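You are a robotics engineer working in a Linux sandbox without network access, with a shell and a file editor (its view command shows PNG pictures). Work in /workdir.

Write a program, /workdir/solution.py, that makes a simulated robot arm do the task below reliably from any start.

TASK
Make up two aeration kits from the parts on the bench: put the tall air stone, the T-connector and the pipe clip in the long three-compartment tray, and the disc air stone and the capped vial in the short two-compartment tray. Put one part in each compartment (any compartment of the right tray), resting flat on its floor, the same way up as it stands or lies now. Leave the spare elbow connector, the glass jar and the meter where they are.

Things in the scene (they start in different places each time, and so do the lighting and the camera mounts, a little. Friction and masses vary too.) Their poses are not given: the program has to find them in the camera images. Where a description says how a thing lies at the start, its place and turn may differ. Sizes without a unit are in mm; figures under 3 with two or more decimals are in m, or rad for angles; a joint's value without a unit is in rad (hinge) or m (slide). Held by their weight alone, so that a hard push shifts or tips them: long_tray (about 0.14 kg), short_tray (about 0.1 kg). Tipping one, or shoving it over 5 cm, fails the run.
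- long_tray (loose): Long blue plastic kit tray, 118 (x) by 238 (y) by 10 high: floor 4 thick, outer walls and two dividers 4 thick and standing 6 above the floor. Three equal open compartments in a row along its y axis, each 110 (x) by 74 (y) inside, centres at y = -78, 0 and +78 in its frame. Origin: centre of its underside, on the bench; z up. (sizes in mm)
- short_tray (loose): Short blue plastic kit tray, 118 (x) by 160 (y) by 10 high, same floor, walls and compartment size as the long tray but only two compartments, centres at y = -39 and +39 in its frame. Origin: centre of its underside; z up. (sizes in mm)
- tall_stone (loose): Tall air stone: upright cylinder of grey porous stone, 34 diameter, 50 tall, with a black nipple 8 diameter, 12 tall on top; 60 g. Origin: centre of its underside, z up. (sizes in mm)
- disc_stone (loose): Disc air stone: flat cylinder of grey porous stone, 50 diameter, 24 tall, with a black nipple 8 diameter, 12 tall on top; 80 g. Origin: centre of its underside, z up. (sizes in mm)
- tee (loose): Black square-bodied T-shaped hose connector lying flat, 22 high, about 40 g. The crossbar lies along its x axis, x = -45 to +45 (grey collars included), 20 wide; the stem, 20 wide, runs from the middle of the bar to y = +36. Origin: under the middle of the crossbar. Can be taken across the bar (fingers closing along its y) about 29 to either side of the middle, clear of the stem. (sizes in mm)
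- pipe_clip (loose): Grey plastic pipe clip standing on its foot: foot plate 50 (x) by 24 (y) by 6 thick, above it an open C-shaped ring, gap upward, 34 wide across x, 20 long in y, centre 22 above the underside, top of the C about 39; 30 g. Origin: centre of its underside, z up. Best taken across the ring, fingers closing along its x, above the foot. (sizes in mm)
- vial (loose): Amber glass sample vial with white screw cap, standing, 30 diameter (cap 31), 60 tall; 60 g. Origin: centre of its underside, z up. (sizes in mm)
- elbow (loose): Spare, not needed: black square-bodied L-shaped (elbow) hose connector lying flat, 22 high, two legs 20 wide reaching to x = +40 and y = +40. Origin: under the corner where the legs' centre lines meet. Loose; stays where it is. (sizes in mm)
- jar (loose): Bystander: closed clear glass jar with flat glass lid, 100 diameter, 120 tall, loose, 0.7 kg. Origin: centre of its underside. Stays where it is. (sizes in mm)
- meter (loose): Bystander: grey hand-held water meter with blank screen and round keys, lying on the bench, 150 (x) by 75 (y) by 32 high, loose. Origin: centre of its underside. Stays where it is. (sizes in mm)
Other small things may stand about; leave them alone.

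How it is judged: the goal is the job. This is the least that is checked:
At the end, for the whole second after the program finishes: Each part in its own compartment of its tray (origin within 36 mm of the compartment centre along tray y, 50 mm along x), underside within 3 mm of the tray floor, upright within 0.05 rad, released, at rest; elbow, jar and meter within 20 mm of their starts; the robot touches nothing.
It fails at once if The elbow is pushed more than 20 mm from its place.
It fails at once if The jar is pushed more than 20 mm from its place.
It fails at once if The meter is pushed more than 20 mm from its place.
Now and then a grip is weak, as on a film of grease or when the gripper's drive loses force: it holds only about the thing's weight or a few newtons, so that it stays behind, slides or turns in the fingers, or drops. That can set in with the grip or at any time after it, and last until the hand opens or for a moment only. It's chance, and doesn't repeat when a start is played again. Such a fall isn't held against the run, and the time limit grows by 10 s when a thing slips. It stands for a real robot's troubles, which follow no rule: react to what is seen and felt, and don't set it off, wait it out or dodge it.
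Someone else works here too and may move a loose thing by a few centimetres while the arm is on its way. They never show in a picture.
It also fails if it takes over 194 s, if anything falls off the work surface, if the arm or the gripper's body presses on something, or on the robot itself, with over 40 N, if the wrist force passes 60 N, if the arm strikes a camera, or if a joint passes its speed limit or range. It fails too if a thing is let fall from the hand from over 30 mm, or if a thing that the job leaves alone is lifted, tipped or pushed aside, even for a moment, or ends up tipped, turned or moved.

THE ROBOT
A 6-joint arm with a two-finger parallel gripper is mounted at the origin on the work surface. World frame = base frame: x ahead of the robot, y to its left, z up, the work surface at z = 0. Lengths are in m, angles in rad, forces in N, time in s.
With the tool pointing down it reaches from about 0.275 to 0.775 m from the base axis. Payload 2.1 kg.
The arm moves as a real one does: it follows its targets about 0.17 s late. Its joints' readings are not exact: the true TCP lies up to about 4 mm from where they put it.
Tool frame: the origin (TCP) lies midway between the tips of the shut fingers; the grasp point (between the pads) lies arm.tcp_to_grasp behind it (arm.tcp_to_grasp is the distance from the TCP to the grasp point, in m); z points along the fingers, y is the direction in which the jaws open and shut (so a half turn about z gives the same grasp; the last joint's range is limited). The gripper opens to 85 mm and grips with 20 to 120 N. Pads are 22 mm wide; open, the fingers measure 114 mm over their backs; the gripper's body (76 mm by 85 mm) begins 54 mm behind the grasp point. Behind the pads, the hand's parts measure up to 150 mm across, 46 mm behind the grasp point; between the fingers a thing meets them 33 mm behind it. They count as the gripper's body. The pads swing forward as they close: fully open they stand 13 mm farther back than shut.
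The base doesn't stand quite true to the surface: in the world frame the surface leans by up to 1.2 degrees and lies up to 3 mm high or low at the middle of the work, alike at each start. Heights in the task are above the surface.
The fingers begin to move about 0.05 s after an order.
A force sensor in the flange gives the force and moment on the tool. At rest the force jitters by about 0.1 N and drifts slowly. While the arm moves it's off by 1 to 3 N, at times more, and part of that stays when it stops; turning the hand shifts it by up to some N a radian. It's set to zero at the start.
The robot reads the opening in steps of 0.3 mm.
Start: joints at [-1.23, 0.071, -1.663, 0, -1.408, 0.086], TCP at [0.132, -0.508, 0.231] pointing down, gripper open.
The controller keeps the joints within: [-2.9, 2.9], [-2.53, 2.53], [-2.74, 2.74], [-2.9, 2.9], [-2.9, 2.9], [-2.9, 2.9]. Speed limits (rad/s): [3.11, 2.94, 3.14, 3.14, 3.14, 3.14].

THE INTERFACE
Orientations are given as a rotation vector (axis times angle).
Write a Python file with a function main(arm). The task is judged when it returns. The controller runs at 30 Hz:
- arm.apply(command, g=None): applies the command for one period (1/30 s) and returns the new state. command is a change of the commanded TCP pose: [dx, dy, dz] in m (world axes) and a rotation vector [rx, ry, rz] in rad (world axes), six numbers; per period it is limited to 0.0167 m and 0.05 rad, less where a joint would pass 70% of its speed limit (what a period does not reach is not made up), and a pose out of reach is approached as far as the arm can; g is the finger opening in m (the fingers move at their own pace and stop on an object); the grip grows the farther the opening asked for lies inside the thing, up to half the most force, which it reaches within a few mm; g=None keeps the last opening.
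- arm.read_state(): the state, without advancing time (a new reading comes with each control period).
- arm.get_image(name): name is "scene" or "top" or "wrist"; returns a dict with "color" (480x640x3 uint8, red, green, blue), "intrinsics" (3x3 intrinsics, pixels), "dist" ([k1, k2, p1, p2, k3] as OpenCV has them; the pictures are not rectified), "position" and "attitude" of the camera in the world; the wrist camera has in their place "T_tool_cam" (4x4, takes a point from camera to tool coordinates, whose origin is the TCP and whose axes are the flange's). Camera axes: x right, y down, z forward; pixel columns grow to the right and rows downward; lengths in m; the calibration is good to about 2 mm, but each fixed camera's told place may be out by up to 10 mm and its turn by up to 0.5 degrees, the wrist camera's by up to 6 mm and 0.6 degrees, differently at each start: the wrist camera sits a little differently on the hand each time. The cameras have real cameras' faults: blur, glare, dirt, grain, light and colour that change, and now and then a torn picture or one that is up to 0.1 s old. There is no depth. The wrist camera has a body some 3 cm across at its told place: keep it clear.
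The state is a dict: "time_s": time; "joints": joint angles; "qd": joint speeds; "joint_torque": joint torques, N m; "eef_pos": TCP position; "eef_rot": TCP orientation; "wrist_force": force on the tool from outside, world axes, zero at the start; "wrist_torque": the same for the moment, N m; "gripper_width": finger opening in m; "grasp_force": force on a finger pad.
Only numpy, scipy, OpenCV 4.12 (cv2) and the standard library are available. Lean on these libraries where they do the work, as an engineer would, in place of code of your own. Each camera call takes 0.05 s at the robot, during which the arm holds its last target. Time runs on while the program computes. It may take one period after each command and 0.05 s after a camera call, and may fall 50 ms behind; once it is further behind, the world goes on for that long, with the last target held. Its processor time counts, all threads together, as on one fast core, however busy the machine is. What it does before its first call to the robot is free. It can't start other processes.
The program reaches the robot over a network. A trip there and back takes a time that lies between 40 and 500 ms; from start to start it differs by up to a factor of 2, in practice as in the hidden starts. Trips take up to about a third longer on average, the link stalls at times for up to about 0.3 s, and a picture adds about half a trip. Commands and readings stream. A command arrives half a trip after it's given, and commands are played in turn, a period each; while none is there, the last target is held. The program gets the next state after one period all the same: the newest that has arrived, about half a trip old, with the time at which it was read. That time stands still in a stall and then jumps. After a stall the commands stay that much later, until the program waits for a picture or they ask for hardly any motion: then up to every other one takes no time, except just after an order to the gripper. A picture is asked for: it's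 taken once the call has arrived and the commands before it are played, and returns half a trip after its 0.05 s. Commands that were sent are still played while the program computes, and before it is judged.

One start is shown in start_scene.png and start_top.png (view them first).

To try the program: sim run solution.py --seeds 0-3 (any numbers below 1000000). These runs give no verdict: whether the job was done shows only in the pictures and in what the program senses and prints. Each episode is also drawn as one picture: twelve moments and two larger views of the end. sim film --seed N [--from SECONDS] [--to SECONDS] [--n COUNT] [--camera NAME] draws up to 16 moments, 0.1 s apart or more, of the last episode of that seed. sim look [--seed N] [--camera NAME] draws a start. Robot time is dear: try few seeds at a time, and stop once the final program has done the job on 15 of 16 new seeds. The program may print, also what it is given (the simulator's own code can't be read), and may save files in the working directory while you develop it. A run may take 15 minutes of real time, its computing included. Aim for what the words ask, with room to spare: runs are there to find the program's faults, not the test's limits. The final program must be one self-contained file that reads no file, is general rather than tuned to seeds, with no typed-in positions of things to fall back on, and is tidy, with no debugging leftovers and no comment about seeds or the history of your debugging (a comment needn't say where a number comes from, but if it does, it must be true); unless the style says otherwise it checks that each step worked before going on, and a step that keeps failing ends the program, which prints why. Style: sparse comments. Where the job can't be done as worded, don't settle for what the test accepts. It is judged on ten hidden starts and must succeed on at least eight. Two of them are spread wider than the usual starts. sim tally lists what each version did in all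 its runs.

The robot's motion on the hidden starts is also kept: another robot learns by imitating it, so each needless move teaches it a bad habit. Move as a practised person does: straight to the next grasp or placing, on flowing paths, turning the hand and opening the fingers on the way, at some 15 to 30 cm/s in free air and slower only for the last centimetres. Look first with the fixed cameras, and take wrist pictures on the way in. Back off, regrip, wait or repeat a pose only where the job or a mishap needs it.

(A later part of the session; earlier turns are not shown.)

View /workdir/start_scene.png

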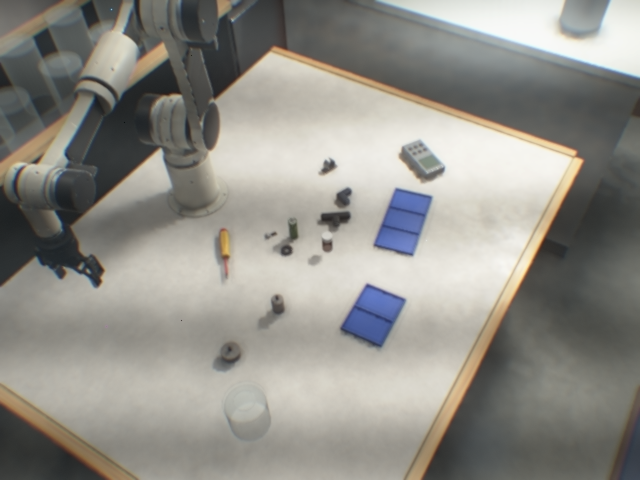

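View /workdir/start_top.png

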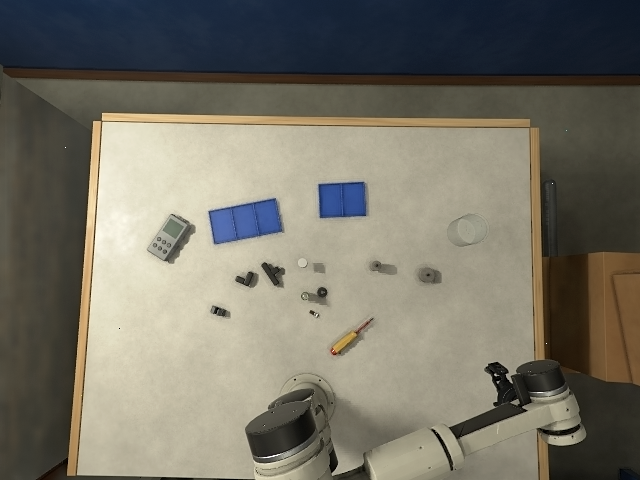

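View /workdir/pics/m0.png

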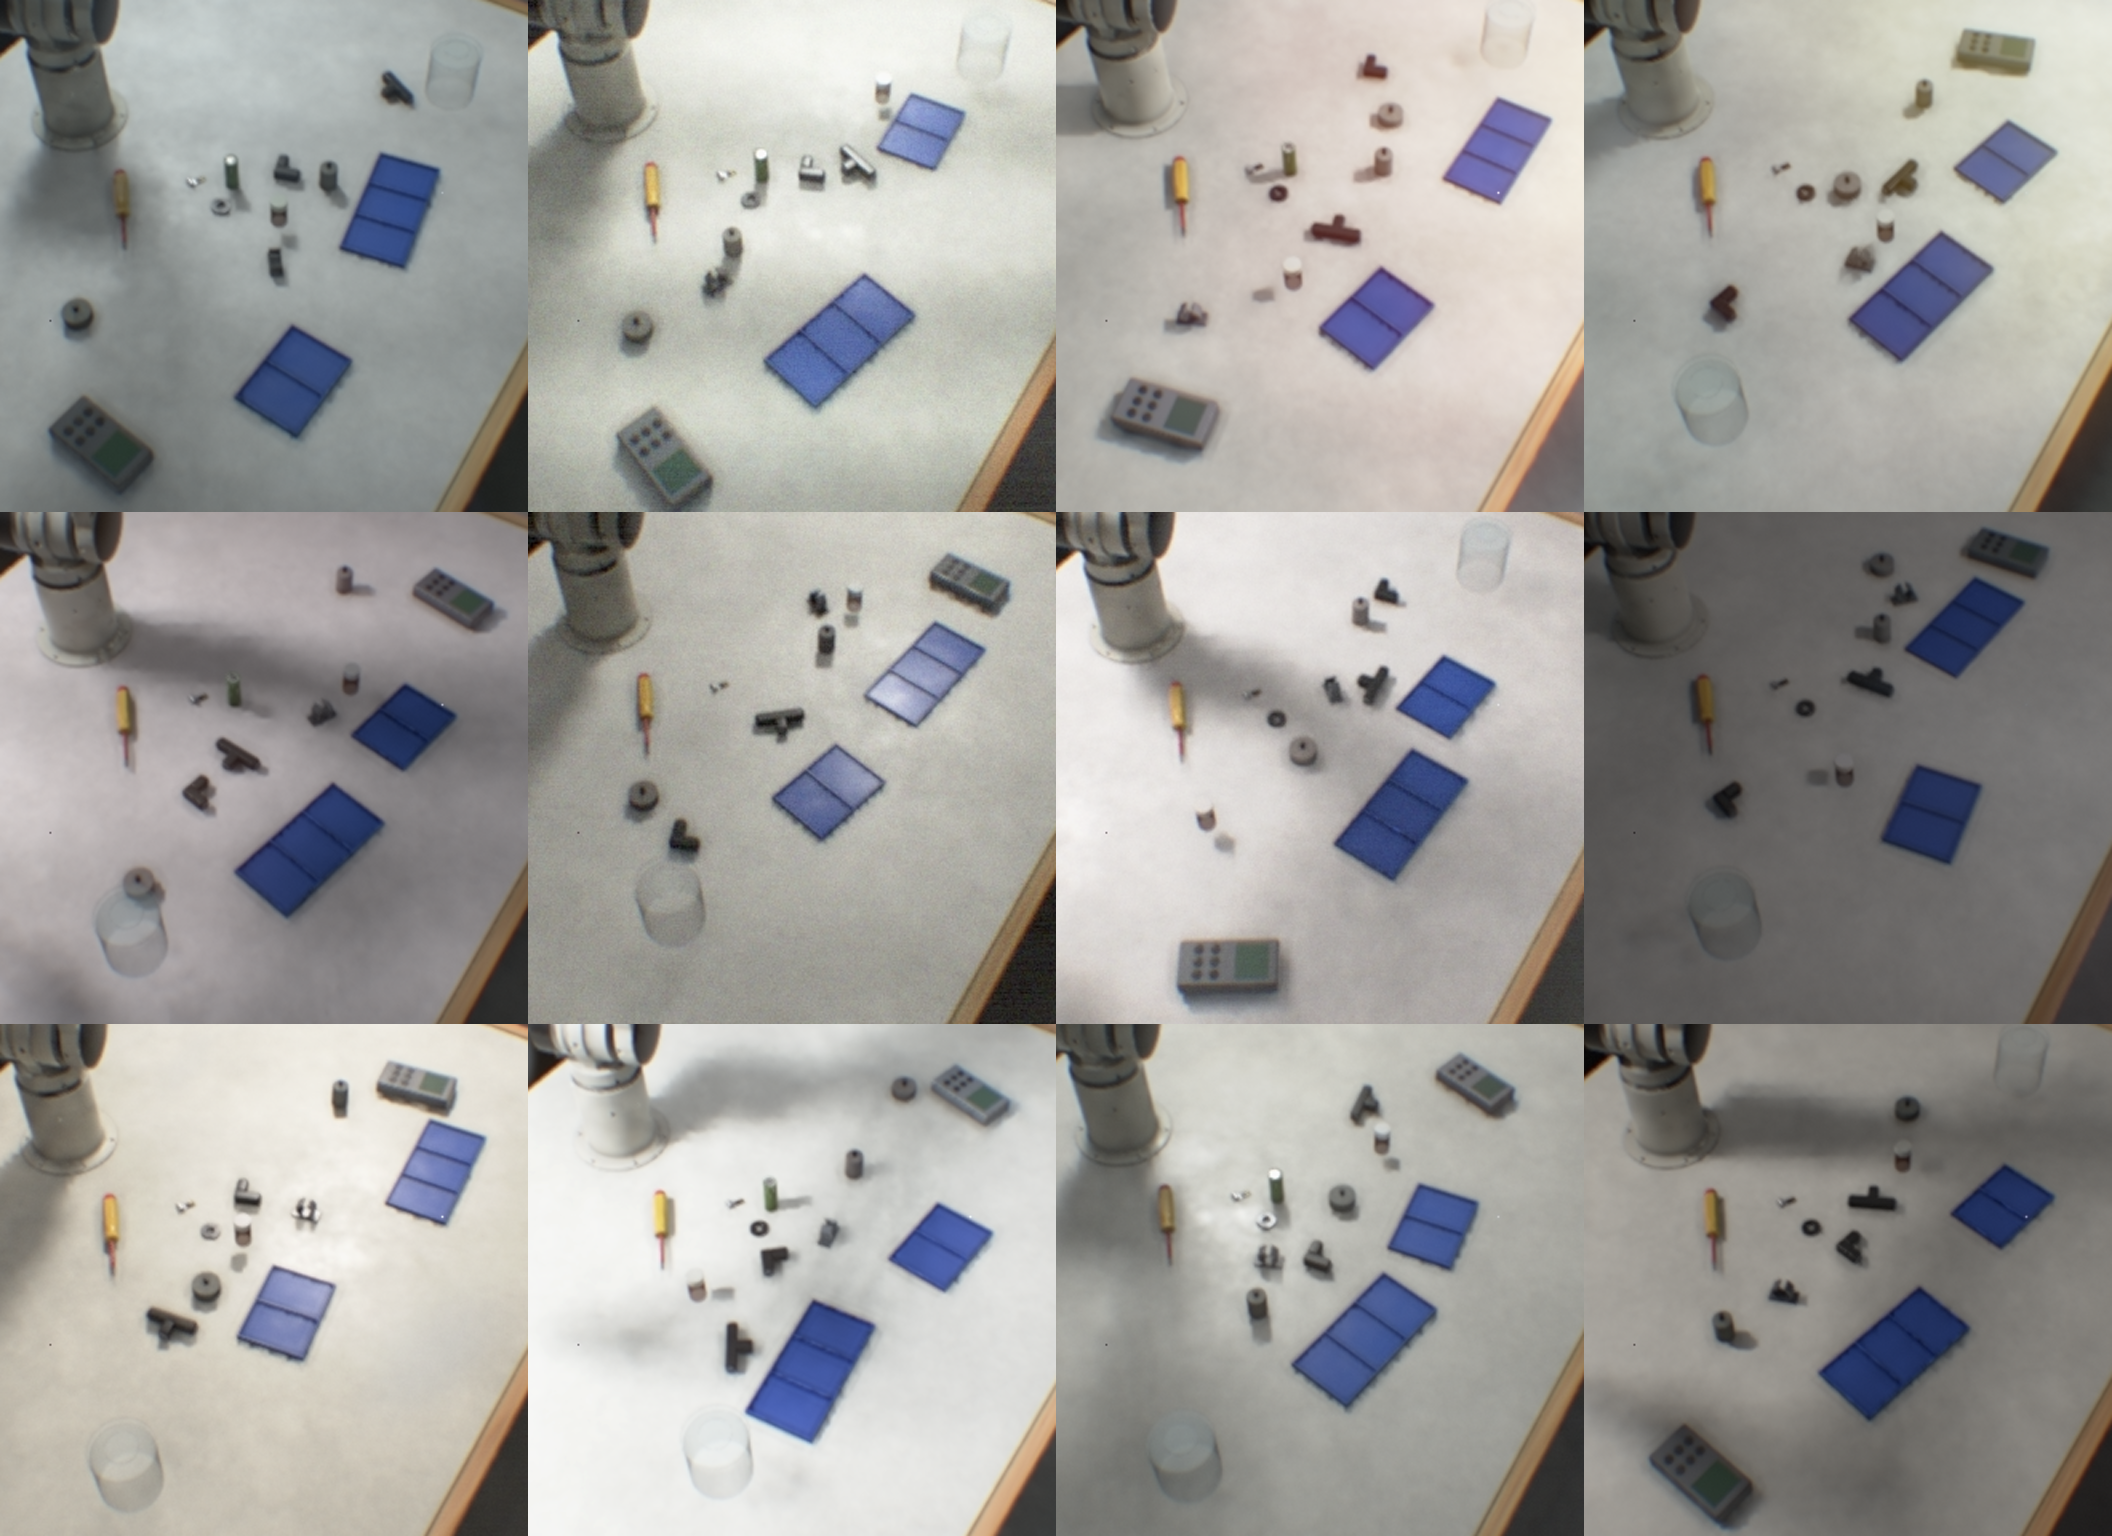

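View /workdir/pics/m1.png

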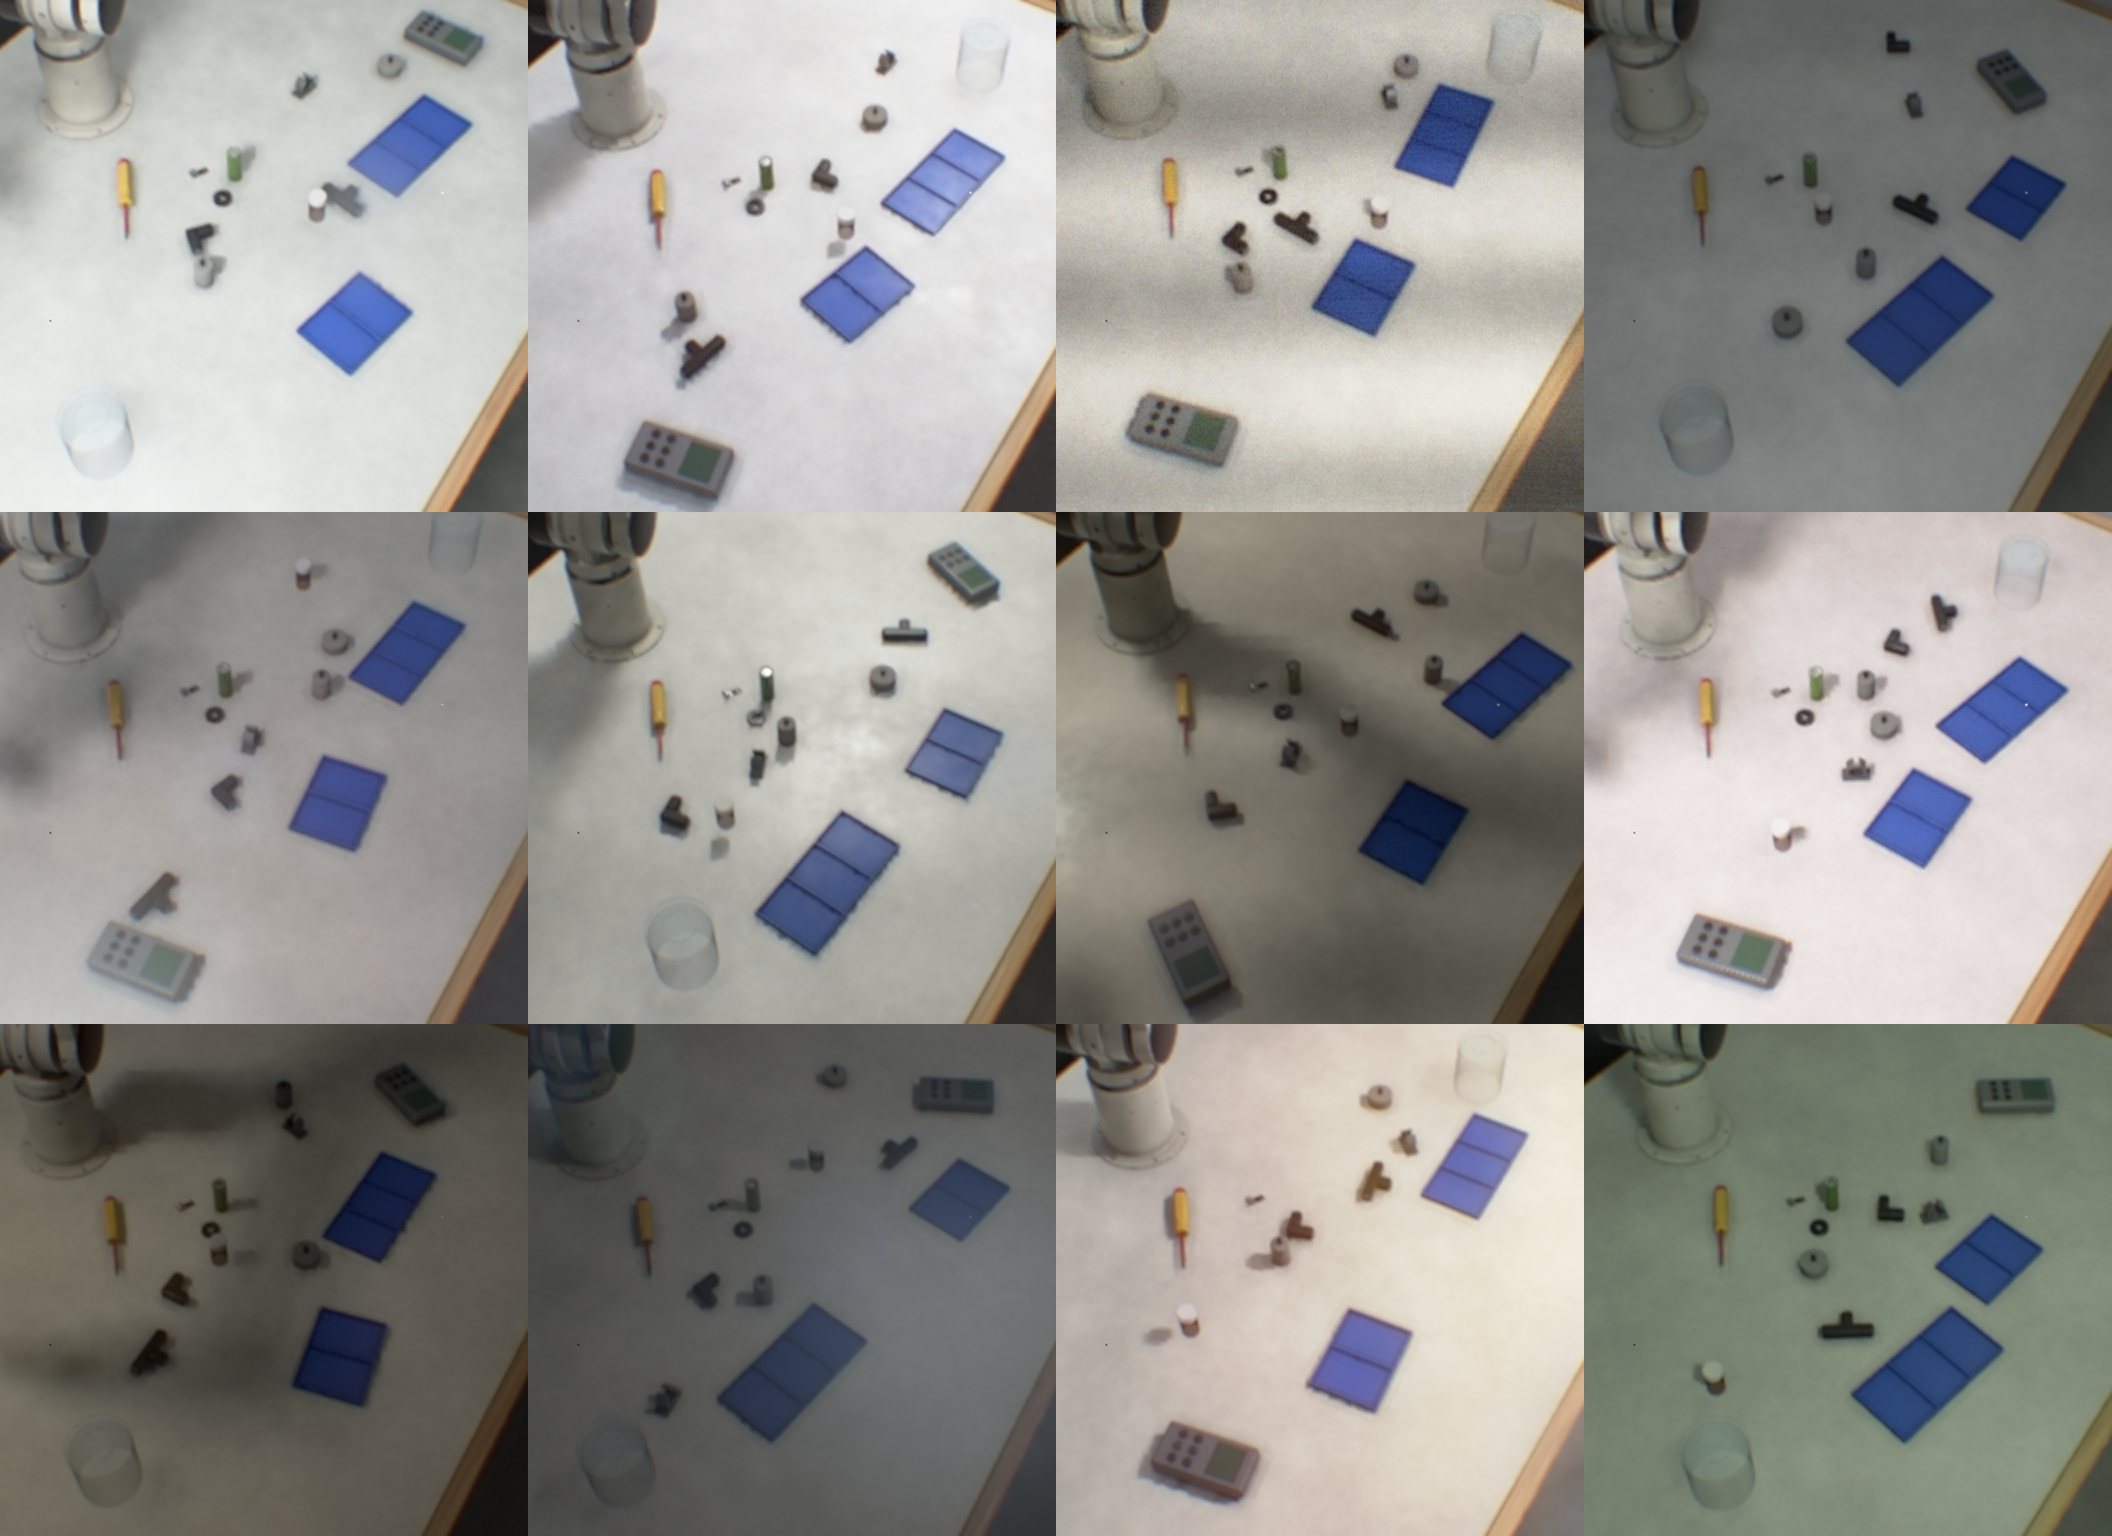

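```bash
cd /workdir; cat > dev/ex.py <<'E'
import pickle, time, numpy as np
from scipy.spatial.transform import Rotation as R
def down(yaw): return R.from_euler('z',yaw)*R.from_euler('x',np.pi)
def main(arm):
    s=arm.read_state(); P=[s['eef_pos'].copy(),R.from_rotvec(s['eef_rot'])]
    log=[];ims=[]
    def step(p,r,g=None):
        s=arm.apply(np.r_[p-P[0],(r*P[1].inv()).as_rotvec()],g); P[:]=[np.array(p),r]; log.append((np.array(p),g,s)); return s
    def go(p,yaw,g=None,v=.25):
        p0,r0=P; p=np.array(p,float); dr=(down(yaw)*r0.inv()).as_rotvec()
        n=int(30*max(.5,1.5*np.linalg.norm(p-p0)/v,1.5*np.linalg.norm(dr)/1.3))
        for i in range(1,n+1):
            u=i/n;u=u*u*(3-2*u); step(p0+u*(p-p0),R.from_rotvec(u*dr)*r0,g)
    def wait(n,g=None):
        for i in range(n): step(P[0],P[1],g)
    def pic(n='wrist'):
        s0=arm.read_state(); im=arm.get_image(n); ims.append((n,im,s0,arm.read_state()))
    def touch(x,y,yaw):
        go([x,y,.09],yaw,0.);go([x,y,.02],yaw,0.); wait(8); f0=arm.read_state()['wrist_force'][2]
        while P[0][2]>-.02:
            s=step(P[0]-[0,0,.0005],P[1])
            if s['wrist_force'][2]-f0>4: break
        print('touch',s['eef_pos'],s['wrist_force'],P[0]); go([x,y,.09],yaw)
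    pic('top');pic('scene');pic()
    touch(.30,-.48,-1.0)
    go([.293,-.348,.12],-.8,.085);wait(8);pic()
    go([.293,-.348,.06],-.8,.07);wait(8);pic()
    go([.293,-.348,.12],-.8)
    touch(.70,-.12,0)
    for x,y,yaw in [(.511,-.083,.5),(.466,0,0),(.499,.1235,.2),(.49,.407,-.5)]:
        go([x,y,.14],yaw,.085);wait(8);pic()
        go([x,y,.085],yaw,.06);wait(8);pic()
        go([x,y,.12],yaw)
    touch(.28,.36,.7); pic()
    touch(.30,.14,.4)
    pickle.dump((log,ims),open('/workdir/data/ex.pkl','wb'))
E
sim run dev/ex.py --seeds 1; python - <<'E'
import pickle,cv2,numpy as np
log,ims=pickle.load(open('data/ex.pkl','rb'))
o=[(255*(i[1]['color'][...,::-1]/255)**.6).astype('u1') for i in ims[2:]]
cv2.imwrite('pics/m0.png',np.vstack([np.hstack(o[j:j+3]) for j in (0,3,6,9)]))
E
```

View /workdir/pics/m0.png

```text
seed 1: stopped at 33.73 s: the force at the wrist passed 60 N (33.73 s)
  peaks (forces smoothed over 0.04 s; joint_speed as a share of its limit): {'wrist_N': 62.33, 'joint_speed': 0.49}
  printed:
    touch [ 0.30001895 -0.4802244  -0.0032973 ] [-0.08273447  6.0357308  19.22879296] [ 0.3    -0.48   -0.0075]
    touch [ 0.70006836 -0.12018659 -0.00737411] [ 0.4093141   9.23286716 12.74814733] [ 0.7    -0.12   -0.0115]
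    touch [0.28006229 0.35984426 0.0025919 ] [-4.25591225  9.26041385 17.53285939] [ 0.28    0.36   -0.0015]
    touch [0.3000584  0.13982421 0.00122734] [-5.22231581  9.72182024 35.69343793] [ 0.3    0.14  -0.003]
seed 1 drawn, picture: /workdir/pics/film_25_1.png
1 run
Traceback (most recent call last):
  File "<stdin>", line 2, in <module>
FileNotFoundError: [Errno 2] No such file or directory: 'data/ex.pkl'
```

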